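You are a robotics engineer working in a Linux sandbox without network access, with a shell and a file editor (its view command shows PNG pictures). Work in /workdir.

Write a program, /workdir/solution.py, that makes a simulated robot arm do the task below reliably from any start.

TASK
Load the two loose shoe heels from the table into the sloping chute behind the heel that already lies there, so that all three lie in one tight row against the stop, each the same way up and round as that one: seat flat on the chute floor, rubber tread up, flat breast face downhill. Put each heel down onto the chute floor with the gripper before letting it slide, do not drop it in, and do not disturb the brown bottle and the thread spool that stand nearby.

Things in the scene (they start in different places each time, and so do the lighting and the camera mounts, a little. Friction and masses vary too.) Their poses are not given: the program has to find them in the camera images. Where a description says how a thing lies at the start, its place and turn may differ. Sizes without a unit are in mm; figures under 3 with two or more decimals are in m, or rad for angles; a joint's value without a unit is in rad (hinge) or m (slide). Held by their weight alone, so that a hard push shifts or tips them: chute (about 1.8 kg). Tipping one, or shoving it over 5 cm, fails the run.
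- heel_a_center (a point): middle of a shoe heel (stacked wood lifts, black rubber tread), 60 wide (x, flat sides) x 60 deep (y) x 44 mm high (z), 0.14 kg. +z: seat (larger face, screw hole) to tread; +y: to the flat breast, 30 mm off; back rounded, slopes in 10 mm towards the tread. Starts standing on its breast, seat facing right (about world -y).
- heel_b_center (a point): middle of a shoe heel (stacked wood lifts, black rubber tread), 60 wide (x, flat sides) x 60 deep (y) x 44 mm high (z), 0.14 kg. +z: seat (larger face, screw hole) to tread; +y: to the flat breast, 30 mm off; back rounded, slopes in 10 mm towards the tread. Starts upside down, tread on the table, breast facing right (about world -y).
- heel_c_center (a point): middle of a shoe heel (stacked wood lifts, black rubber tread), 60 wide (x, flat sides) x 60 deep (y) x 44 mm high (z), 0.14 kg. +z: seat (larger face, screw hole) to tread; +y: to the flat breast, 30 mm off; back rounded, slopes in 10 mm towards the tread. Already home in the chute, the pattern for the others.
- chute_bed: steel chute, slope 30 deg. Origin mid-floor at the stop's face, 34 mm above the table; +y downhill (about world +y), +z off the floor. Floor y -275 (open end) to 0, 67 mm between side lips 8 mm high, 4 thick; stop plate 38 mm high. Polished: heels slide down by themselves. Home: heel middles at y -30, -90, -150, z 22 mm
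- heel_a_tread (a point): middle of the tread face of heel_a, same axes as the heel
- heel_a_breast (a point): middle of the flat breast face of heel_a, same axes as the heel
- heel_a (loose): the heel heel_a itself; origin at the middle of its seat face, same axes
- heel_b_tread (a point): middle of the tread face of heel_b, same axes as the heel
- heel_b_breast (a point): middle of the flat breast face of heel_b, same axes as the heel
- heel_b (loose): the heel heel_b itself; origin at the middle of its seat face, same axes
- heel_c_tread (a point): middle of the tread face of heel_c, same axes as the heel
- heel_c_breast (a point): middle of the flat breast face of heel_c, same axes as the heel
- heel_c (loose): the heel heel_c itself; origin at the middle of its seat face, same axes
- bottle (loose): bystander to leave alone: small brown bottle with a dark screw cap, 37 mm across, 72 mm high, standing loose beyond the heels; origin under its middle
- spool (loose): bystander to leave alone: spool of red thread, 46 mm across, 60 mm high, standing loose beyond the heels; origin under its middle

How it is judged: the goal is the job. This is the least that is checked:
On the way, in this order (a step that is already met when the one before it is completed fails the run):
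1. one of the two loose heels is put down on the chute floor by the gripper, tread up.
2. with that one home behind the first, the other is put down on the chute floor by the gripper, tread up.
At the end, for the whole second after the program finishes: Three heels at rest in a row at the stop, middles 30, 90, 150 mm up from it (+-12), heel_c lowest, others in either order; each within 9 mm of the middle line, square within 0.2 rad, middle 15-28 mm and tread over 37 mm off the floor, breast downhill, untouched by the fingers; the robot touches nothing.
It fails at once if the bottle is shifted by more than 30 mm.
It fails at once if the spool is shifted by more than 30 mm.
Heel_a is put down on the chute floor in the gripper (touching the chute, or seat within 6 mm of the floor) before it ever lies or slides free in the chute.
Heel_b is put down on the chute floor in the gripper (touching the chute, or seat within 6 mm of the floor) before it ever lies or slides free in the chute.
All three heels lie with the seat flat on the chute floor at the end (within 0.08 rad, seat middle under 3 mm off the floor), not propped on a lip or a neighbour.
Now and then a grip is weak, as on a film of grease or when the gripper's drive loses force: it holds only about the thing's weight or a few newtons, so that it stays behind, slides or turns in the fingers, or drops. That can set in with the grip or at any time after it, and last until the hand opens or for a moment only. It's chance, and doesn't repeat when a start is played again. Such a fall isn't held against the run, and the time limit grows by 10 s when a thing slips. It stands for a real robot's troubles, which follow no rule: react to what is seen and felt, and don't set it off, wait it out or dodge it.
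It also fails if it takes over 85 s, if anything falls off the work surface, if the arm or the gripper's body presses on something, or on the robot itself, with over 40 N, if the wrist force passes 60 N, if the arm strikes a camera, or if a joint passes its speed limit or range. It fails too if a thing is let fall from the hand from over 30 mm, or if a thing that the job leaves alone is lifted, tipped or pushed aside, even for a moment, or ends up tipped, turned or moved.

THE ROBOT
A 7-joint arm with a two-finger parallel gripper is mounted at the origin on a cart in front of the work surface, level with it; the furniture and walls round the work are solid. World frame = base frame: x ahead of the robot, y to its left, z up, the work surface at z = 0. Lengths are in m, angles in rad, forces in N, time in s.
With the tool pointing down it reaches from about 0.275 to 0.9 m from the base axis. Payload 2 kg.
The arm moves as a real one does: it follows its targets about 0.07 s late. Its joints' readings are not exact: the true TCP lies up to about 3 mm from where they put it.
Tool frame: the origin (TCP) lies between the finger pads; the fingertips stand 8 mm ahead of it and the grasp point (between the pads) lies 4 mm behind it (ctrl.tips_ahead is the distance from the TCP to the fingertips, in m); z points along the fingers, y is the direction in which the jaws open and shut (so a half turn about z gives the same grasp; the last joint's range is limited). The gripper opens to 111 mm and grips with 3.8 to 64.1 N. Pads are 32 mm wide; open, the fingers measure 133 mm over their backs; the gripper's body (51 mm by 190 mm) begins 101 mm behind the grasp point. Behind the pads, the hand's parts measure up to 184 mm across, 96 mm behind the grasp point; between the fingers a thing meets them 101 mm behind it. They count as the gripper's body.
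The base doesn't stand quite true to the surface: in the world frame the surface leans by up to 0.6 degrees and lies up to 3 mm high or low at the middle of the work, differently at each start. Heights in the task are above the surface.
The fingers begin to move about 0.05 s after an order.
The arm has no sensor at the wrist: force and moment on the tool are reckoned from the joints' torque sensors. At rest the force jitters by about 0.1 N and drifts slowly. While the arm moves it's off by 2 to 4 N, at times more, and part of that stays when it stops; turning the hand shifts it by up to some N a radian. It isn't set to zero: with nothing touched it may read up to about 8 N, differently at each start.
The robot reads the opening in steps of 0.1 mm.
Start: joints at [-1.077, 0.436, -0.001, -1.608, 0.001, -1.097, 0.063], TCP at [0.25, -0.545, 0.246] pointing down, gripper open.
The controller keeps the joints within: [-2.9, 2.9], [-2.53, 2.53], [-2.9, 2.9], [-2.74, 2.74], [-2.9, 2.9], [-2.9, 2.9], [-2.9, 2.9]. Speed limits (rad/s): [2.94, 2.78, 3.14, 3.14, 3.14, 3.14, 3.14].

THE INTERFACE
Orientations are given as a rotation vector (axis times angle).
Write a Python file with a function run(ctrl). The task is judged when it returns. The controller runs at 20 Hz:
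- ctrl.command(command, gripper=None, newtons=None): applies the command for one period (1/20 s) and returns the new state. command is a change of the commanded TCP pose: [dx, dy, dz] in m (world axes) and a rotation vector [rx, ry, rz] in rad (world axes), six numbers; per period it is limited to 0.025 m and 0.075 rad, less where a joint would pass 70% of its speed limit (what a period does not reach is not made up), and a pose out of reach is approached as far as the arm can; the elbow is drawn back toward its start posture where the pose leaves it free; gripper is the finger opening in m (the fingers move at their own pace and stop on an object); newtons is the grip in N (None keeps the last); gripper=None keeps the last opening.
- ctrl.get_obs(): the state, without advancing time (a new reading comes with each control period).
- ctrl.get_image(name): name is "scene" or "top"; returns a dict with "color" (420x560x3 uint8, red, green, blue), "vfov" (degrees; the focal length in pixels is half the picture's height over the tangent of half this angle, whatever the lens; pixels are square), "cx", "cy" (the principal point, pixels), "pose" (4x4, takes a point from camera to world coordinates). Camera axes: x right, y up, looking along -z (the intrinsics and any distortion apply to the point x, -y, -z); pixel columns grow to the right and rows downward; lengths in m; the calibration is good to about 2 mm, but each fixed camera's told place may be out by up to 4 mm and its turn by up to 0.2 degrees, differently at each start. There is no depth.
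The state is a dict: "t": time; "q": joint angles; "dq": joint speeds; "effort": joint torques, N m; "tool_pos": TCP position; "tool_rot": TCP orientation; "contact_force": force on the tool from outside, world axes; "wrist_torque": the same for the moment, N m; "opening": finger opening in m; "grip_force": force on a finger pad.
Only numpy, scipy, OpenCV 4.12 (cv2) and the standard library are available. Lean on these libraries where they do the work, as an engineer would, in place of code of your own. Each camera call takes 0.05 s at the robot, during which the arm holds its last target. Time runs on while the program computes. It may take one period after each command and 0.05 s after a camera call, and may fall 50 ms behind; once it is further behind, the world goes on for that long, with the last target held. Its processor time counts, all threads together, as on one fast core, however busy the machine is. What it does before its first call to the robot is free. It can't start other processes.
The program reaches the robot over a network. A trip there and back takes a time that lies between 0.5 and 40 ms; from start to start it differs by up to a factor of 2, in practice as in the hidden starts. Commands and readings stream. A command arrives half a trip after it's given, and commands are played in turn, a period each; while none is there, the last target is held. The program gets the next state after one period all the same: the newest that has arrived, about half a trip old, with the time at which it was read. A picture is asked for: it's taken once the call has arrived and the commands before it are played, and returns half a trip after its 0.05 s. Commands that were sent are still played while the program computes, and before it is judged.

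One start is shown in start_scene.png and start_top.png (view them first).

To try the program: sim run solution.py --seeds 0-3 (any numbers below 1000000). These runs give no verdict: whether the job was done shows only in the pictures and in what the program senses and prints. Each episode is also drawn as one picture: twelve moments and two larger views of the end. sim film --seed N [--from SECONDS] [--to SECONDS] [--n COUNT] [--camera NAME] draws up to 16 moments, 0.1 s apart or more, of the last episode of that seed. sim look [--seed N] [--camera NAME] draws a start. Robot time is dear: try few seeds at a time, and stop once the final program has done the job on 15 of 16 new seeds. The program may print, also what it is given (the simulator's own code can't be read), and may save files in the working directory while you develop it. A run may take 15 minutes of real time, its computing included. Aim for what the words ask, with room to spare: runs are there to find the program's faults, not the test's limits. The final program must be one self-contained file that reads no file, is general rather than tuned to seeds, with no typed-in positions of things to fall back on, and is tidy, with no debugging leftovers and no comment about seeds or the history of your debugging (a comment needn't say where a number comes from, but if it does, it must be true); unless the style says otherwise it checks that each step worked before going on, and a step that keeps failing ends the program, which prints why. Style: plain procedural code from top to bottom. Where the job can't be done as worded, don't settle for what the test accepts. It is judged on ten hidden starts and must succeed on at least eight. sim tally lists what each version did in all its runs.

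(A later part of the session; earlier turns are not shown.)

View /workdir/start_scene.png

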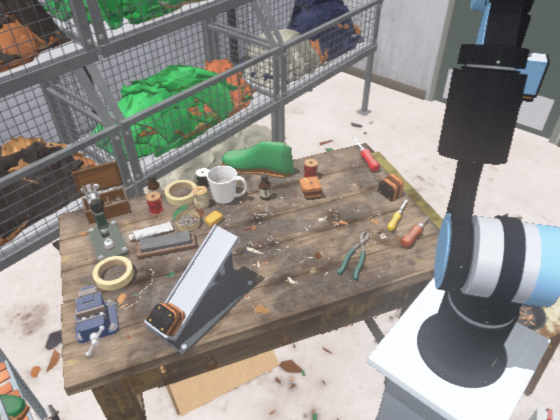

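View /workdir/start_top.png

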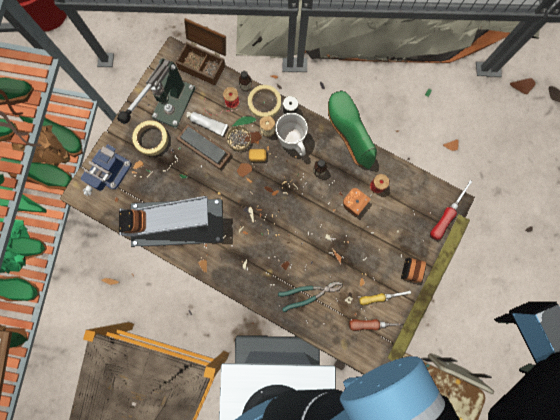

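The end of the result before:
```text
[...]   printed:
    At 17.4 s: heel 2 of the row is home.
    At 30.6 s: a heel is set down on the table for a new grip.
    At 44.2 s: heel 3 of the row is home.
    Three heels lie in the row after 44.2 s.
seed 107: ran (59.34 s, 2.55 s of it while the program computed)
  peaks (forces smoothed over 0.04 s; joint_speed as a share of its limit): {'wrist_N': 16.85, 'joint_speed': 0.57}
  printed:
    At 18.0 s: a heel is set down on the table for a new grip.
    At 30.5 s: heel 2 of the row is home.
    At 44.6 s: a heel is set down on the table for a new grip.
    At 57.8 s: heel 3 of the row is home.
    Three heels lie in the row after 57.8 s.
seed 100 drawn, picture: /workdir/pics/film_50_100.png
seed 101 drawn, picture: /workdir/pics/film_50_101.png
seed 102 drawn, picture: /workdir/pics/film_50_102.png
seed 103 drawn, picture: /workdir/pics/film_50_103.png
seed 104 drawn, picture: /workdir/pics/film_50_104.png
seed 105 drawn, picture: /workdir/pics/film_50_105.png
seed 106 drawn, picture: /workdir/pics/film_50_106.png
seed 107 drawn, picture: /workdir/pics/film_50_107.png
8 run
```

```bash
cd /workdir; cat > ends.py <<'E'
import cv2,numpy as np,sys
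ims=[cv2.imread(f) for f in sys.argv[1:]]
o=[np.hstack([cv2.resize(i[800:1000,100:480],None,fx=1.3,fy=1.3,interpolation=2),cv2.resize(i[900:1030,740:930],(380,260),interpolation=2)]) for i in ims]
cv2.imwrite('pics/z.png',np.vstack([np.hstack(o[k:k+2]) for k in range(0,len(o),2)]))
E
python3 ends.py pics/film_50_10?.png; sim tally | tail -3
```

View /workdir/pics/z.png

View /workdir/pics/film_50_107.png

```text
version 9, dev.py: 4 runs, on seeds 0-3; peak wrist force 75 N, highest fall 150 mm, largest shift of a thing to be left alone 0 mm
version 10, dev.py: 3 runs, on seeds 2,4-5; peak wrist force 11 N, highest fall 137 mm, largest shift of a thing to be left alone 0 mm
version 11, solution.py as it stands: 8 runs, on seeds 100-107; peak wrist force 17 N, highest fall 1 mm, largest shift of a thing to be left alone 0 mm
```

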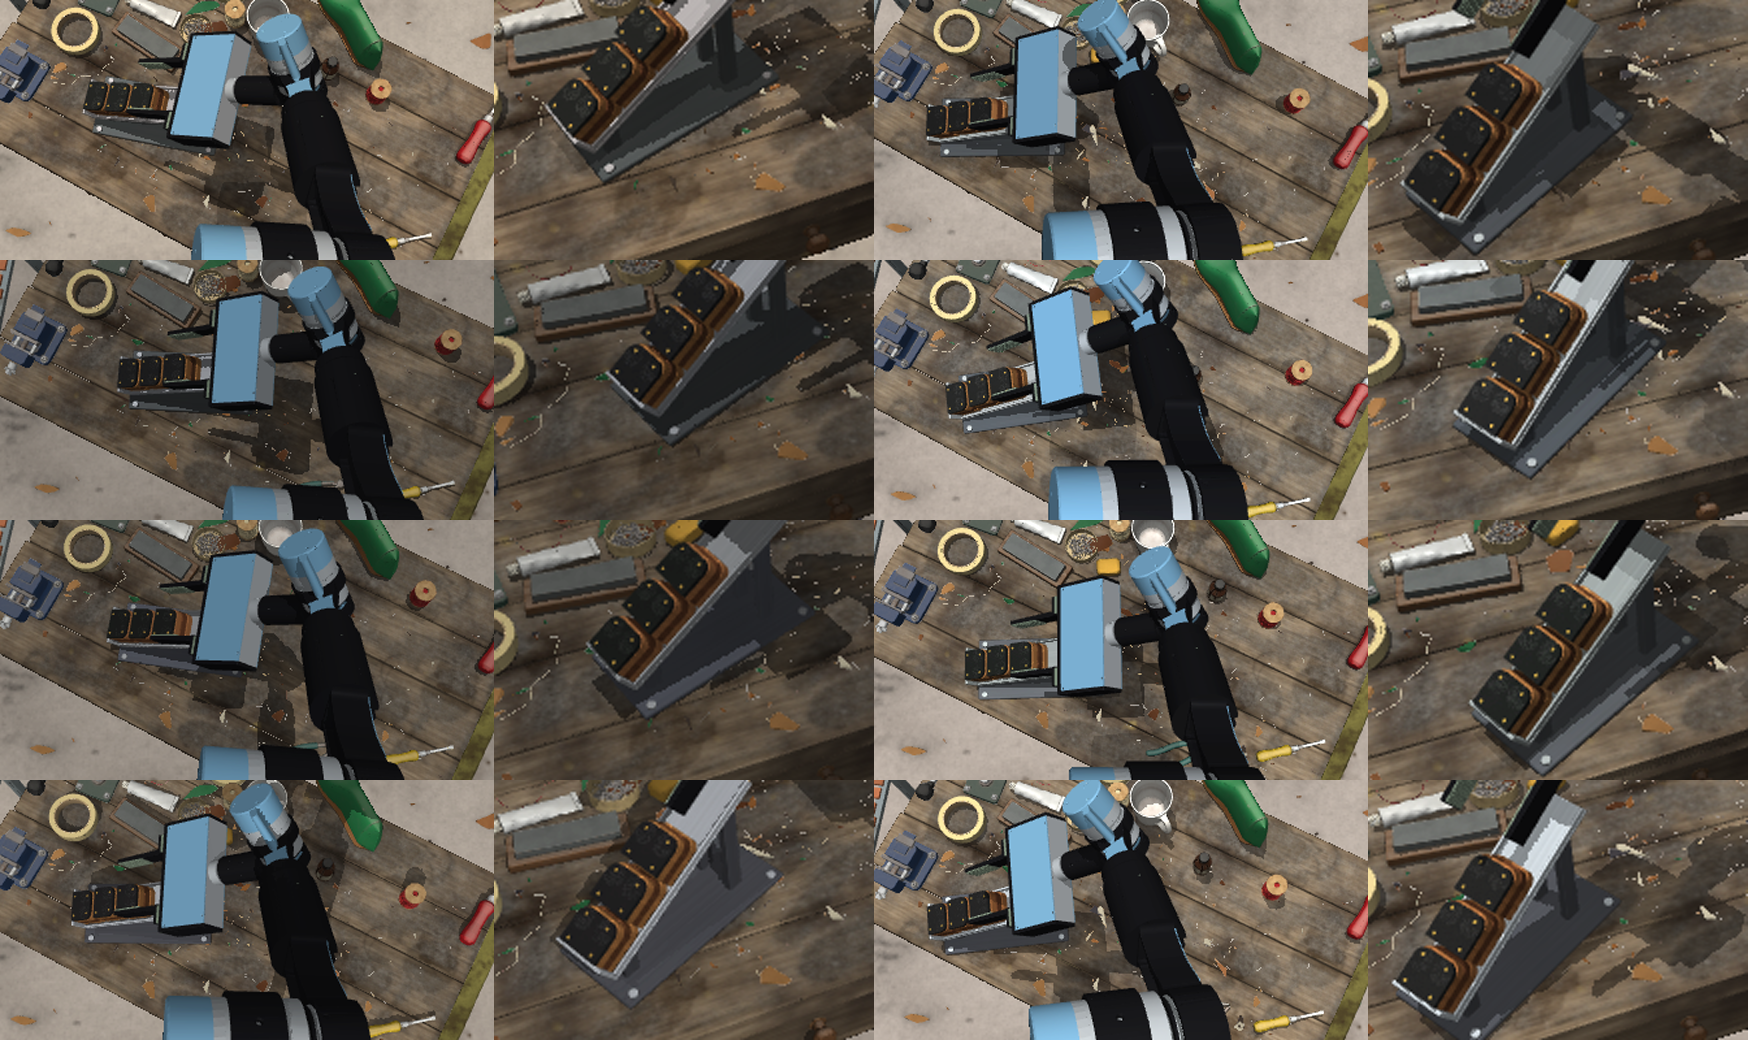

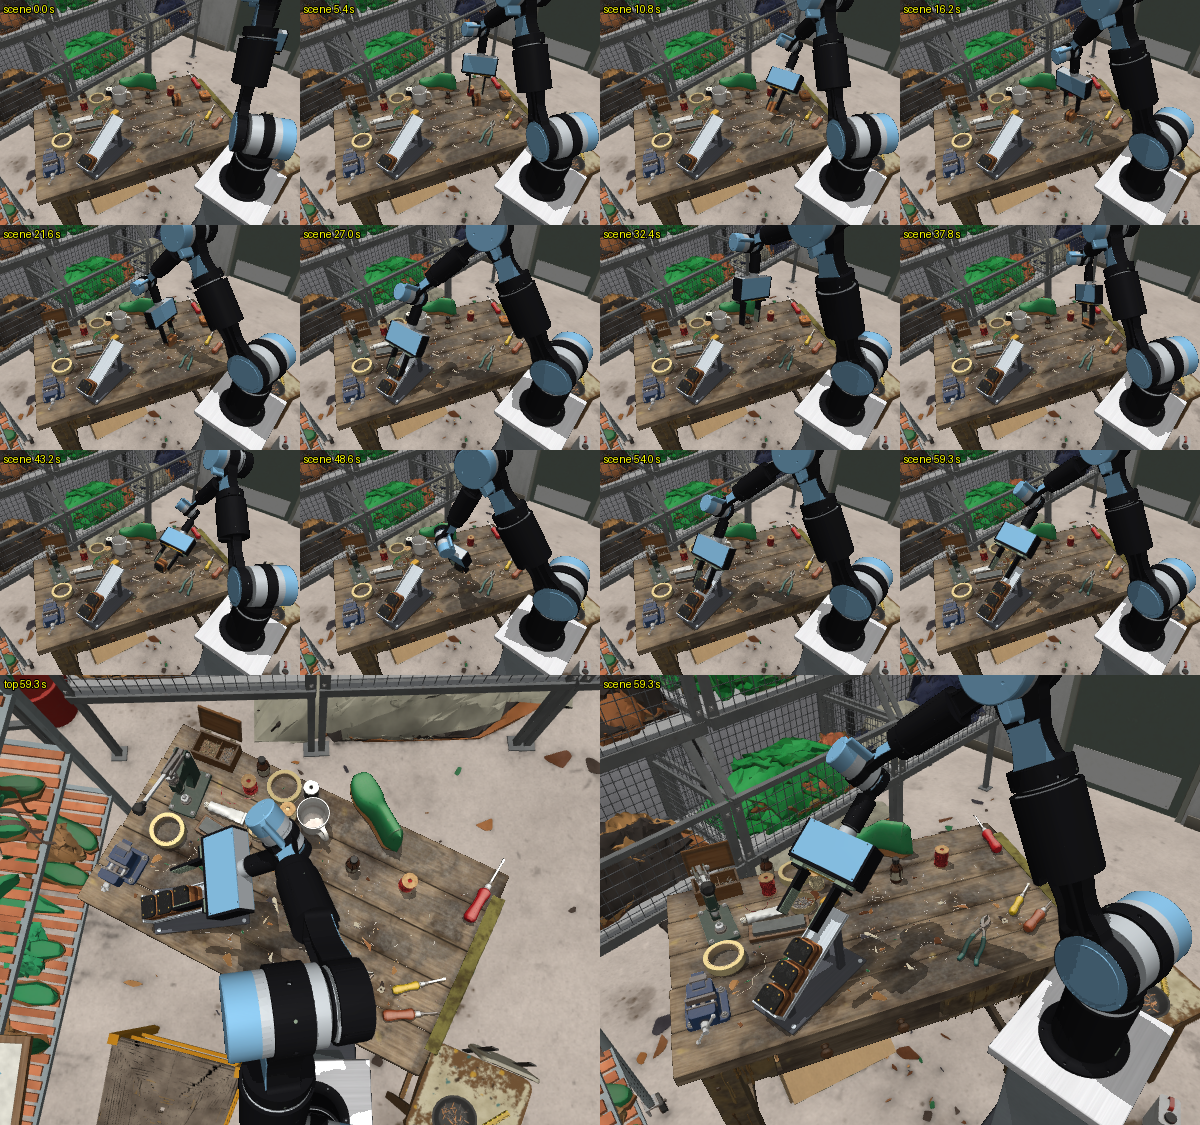

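```bash
cd /workdir; sim run solution.py --seeds 108-115; python3 ends.py $(ls pics/film_*_10[89].png pics/film_*_11[0-5].png); sim tally | tail -2
```

View /workdir/pics/z.png

```text
seed 108: ran (48.51 s, 5.64 s of it while the program computed)
  peaks (forces smoothed over 0.04 s; joint_speed as a share of its limit): {'wrist_N': 4.43, 'joint_speed': 0.56}
  printed:
    At 20.8 s: heel 2 of the row is home.
    At 33.4 s: a heel is set down on the table for a new grip.
    At 47.0 s: heel 3 of the row is home.
    Three heels lie in the row after 47.0 s.
seed 109: ran (50.8 s, 7.44 s of it while the program computed)
  peaks (forces smoothed over 0.04 s; joint_speed as a share of its limit): {'wrist_N': 4.75, 'joint_speed': 0.6}
  printed:
    At 22.5 s: heel 2 of the row is home.
    At 35.6 s: a heel is set down on the table for a new grip.
    At 49.3 s: heel 3 of the row is home.
    Three heels lie in the row after 49.3 s.
seed 110: ran (49.72 s, 6.36 s of it while the program computed)
  peaks (forces smoothed over 0.04 s; joint_speed as a share of its limit): {'wrist_N': 5.08, 'joint_speed': 0.64}
  printed:
    At 21.5 s: heel 2 of the row is home.
    At 35.0 s: a heel is set down on the table for a new grip.
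    At 48.3 s: heel 3 of the row is home.
    Three heels lie in the row after 48.3 s.
seed 111: ran (72.33 s, 5.86 s of it while the program computed)
  peaks (forces smoothed over 0.04 s; joint_speed as a share of its limit): {'wrist_N': 8.08, 'joint_speed': 0.6}
  printed:
    At 19.2 s: heel 2 of the row is home.
    At 25.5 s: the heel slipped out of the fingers.
    At 45.7 s: a heel is set down on the table for a new grip.
    At 57.3 s: a heel is set down on the table for a new grip.
    At 70.8 s: heel 3 of the row is home.
    Three heels lie in the row after 70.8 s.
seed 112: ran (78.03 s, 8.66 s of it while the program computed)
  peaks (forces smoothed over 0.04 s; joint_speed as a share of its limit): {'wrist_N': 21.66, 'joint_speed': 0.69}
  printed:
    At 12.5 s: the heel could not be made out in the hand.
    At 33.4 s: the heel could not be made out in the hand.
    At 54.6 s: the heel could not be made out in the hand.
    At 76.5 s: the heel could not be made out in the hand.
    Giving up: the heel could not be made out in the hand.
seed 113: ran (45.78 s, 3.26 s of it while the program computed)
  peaks (forces smoothed over 0.04 s; joint_speed as a share of its limit): {'wrist_N': 5.61, 'joint_speed': 0.52}
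  printed:
    At 17.8 s: heel 2 of the row is home.
    At 30.5 s: a heel is set down on the table for a new grip.
    At 44.1 s: heel 3 of the row is home.
    Three heels lie in the row after 44.1 s.
seed 114: ran (47.33 s, 5.26 s of it while the program computed)
  peaks (forces smoothed over 0.04 s; joint_speed as a share of its limit): {'wrist_N': 5.32, 'joint_speed': 0.63}
  printed:
    At 17.6 s: heel 2 of the row is home.
    At 31.0 s: a heel is set down on the table for a new grip.
    At 45.8 s: heel 3 of the row is home.
    Three heels lie in the row after 45.8 s.
seed 115: ran (46.46 s, 4.03 s of it while the program computed)
  peaks (forces smoothed over 0.04 s; joint_speed as a share of its limit): {'wrist_N': 4.79, 'joint_speed': 0.55}
  printed:
    At 18.2 s: heel 2 of the row is home.
    At 31.3 s: a heel is set down on the table for a new grip.
    At 45.0 s: heel 3 of the row is home.
    Three heels lie in the row after 45.0 s.
seed 108 drawn, picture: /workdir/pics/film_58_108.png
seed 109 drawn, picture: /workdir/pics/film_58_109.png
seed 110 drawn, picture: /workdir/pics/film_58_110.png
seed 111 drawn, picture: /workdir/pics/film_58_111.png
seed 112 drawn, picture: /workdir/pics/film_58_112.png
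seed 113 drawn, picture: /workdir/pics/film_58_113.png
seed 114 drawn, picture: /workdir/pics/film_58_114.png
seed 115 drawn, picture: /workdir/pics/film_58_115.png
8 run
version 10, dev.py: 3 runs, on seeds 2,4-5; peak wrist force 11 N, highest fall 137 mm, largest shift of a thing to be left alone 0 mm
version 11, solution.py as it stands: 16 runs, on seeds 100-115; peak wrist force 22 N, highest fall 1 mm, largest shift of a thing to be left alone 0 mm
```

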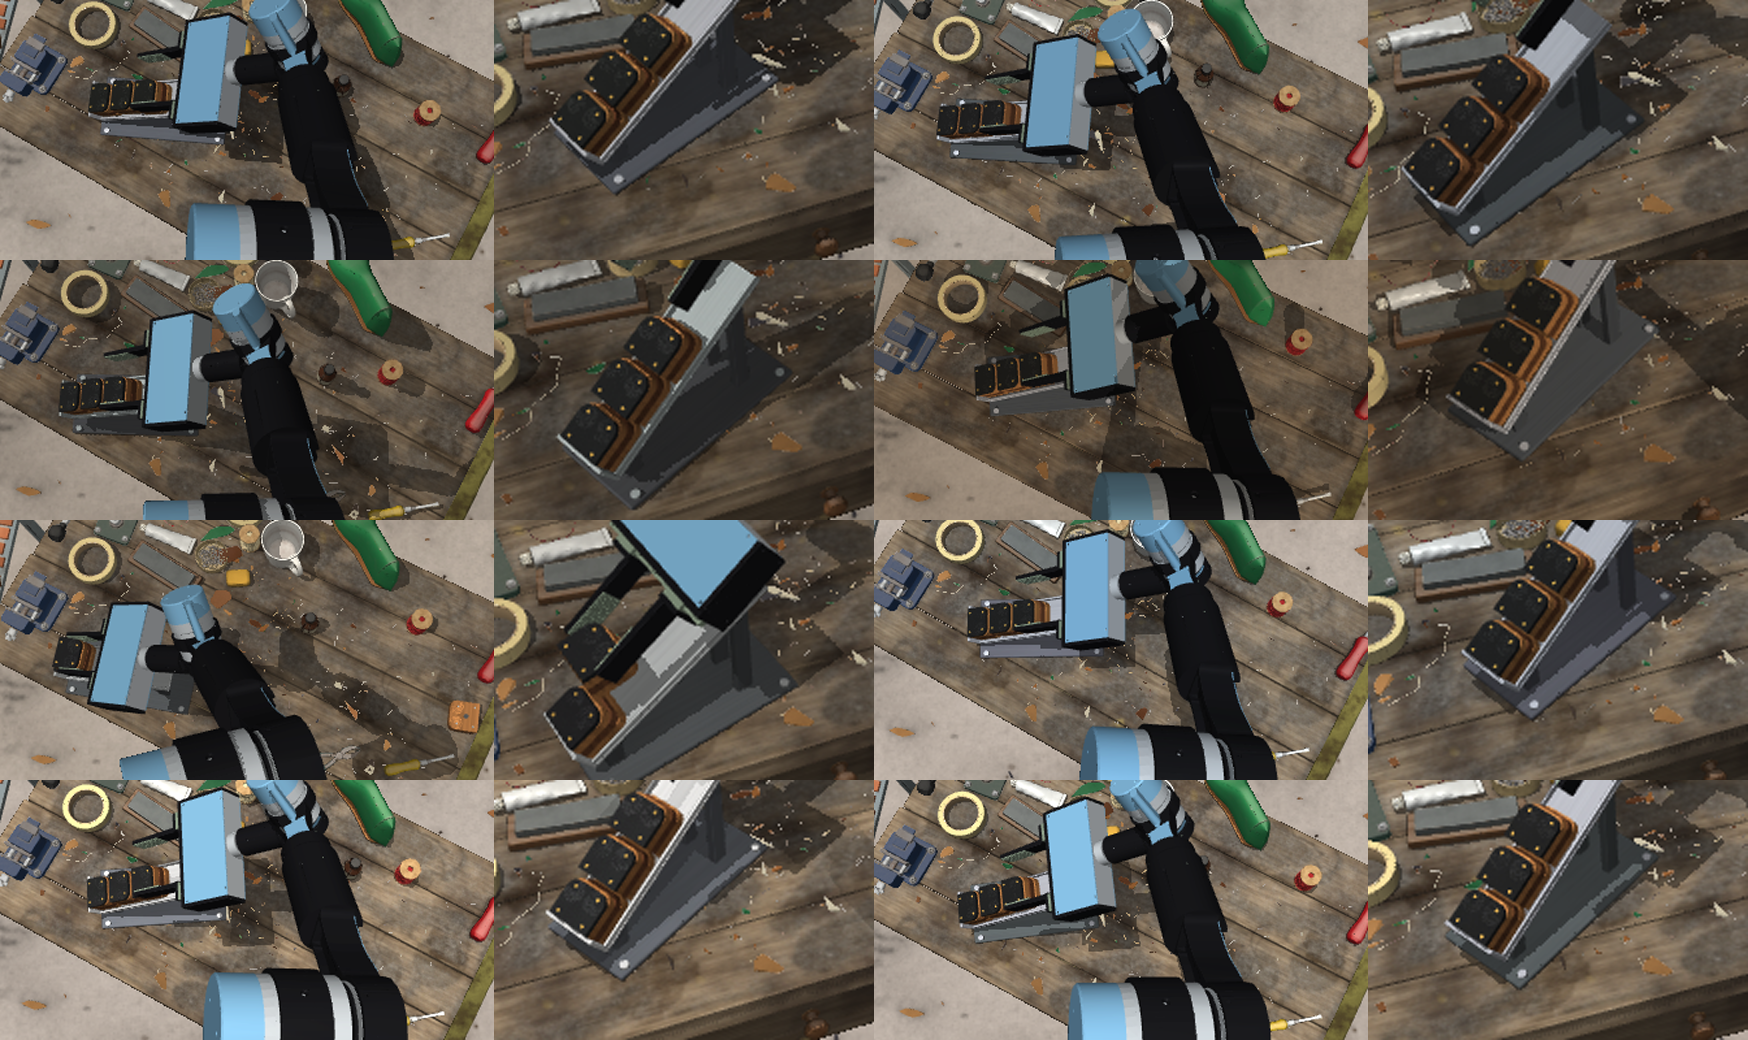

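```bash
cd /workdir; sim film --seed 112 --from 12.3 --to 12.5 --n 2 --camera top; sim film --seed 112 --from 12.3 --to 12.5 --n 2 --camera scene; sim film --seed 111 --from 23.5 --to 47 --n 12; mkdir -p dev_files; mv *.txt dev_files; for f in *.py; do [ $f = solution.py ] || mv $f dev_files; done; grep -n -i -e seed -e DBG -e 'open(' solution.py; sim tally | cut -c1-170; ls -t pics | head -3
```

```text
picture: /workdir/pics/part_1_112.png
picture: /workdir/pics/part_2_112.png
picture: /workdir/pics/part_3_111.png
version 1, grab.py: 2 runs, on seeds 0-1; peak wrist force 0 N, highest fall 0 mm, largest shift of a thing to be left alone 0 mm
version 2, grab.py: 12 runs, on seeds 0-11; peak wrist force 0 N, highest fall 0 mm, largest shift of a thing to be left alone 0 mm
version 3, ex.py: 1 runs, on seeds 0; peak wrist force 17 N, highest fall 0 mm, largest shift of a thing to be left alone 0 mm
version 4, solution.py: 2 runs, on seeds 0-1; peak wrist force 8 N, highest fall 1 mm, largest shift of a thing to be left alone 0 mm
version 5, dev.py: 6 runs, on seeds 0-5; peak wrist force 3 N, highest fall 0 mm, largest shift of a thing to be left alone 0 mm
version 6, dev.py: 4 runs, on seeds 2-5; peak wrist force 16 N, highest fall 1 mm, largest shift of a thing to be left alone 0 mm
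version 7, dev.py: 4 runs, on seeds 4,6-8; peak wrist force 7 N, highest fall 1 mm, largest shift of a thing to be left alone 0 mm
version 8, dev.py: 4 runs, on seeds 0-3; peak wrist force 26 N, highest fall 78 mm, largest shift of a thing to be left alone 0 mm
version 9, dev.py: 4 runs, on seeds 0-3; peak wrist force 75 N, highest fall 150 mm, largest shift of a thing to be left alone 0 mm
version 10, dev.py: 3 runs, on seeds 2,4-5; peak wrist force 11 N, highest fall 137 mm, largest shift of a thing to be left alone 0 mm
version 11, solution.py as it stands: 16 runs, on seeds 100-115; peak wrist force 22 N, highest fall 1 mm, largest shift of a thing to be left alone 0 mm
part_3_111.png
part_2_112.png
part_1_112.png
```

View /workdir/pics/part_1_112.png

View /workdir/pics/part_2_112.png

View /workdir/pics/part_3_111.png

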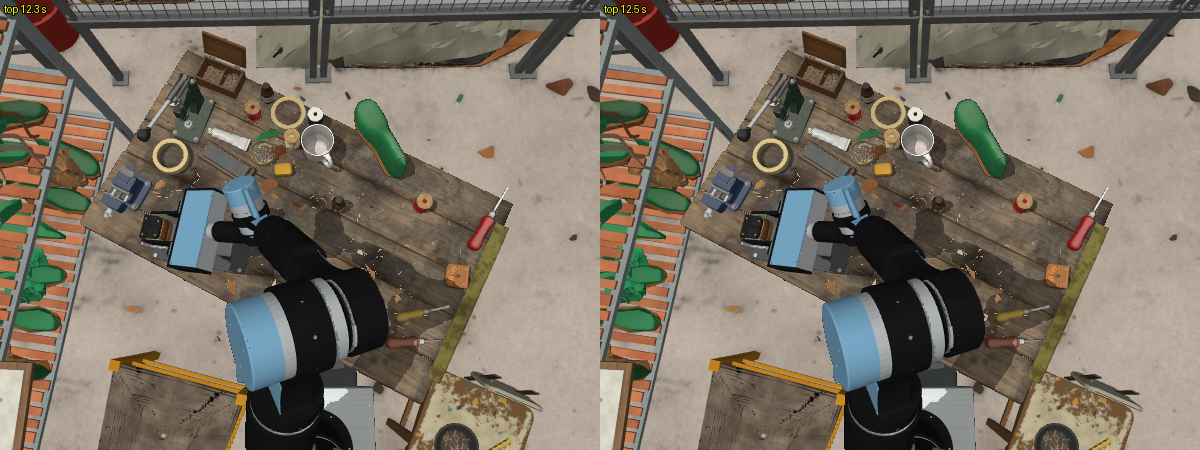

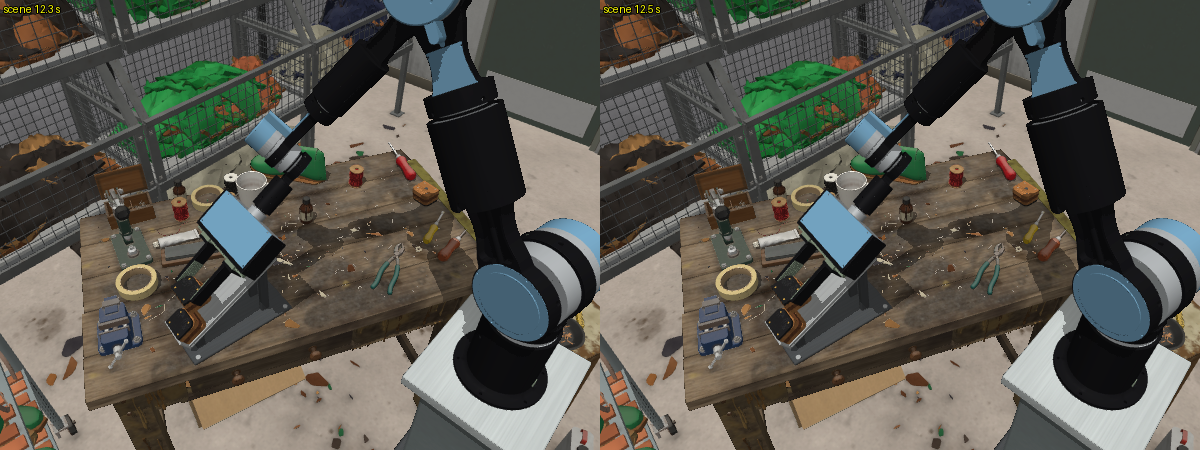

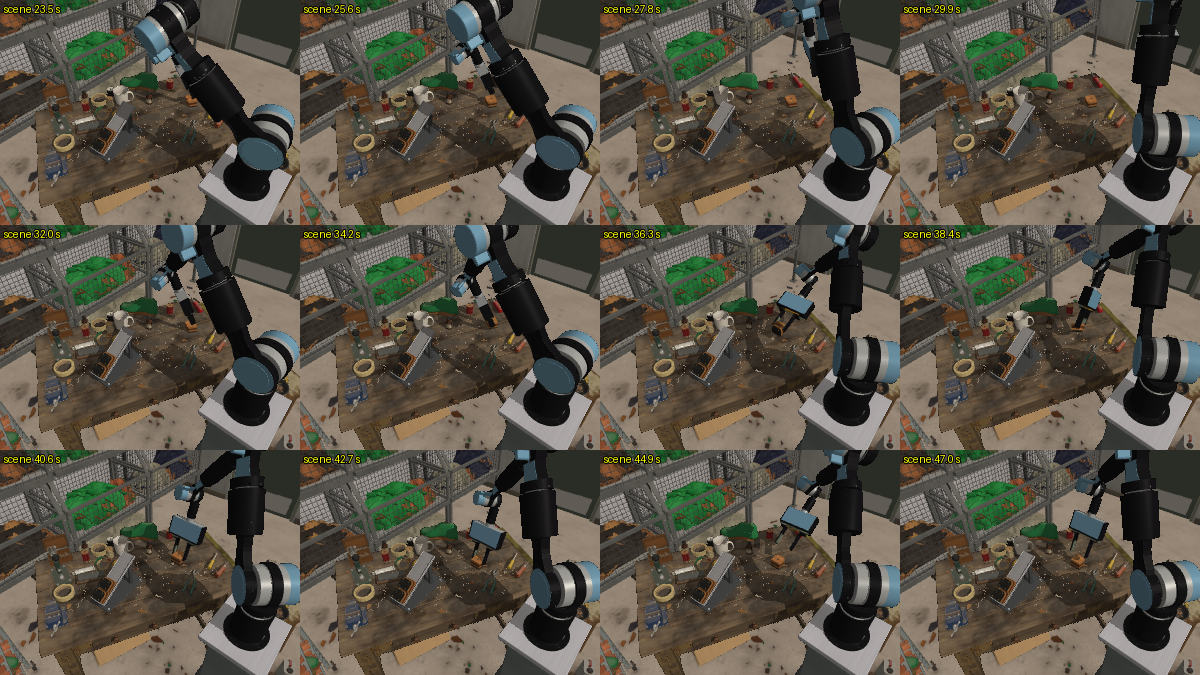

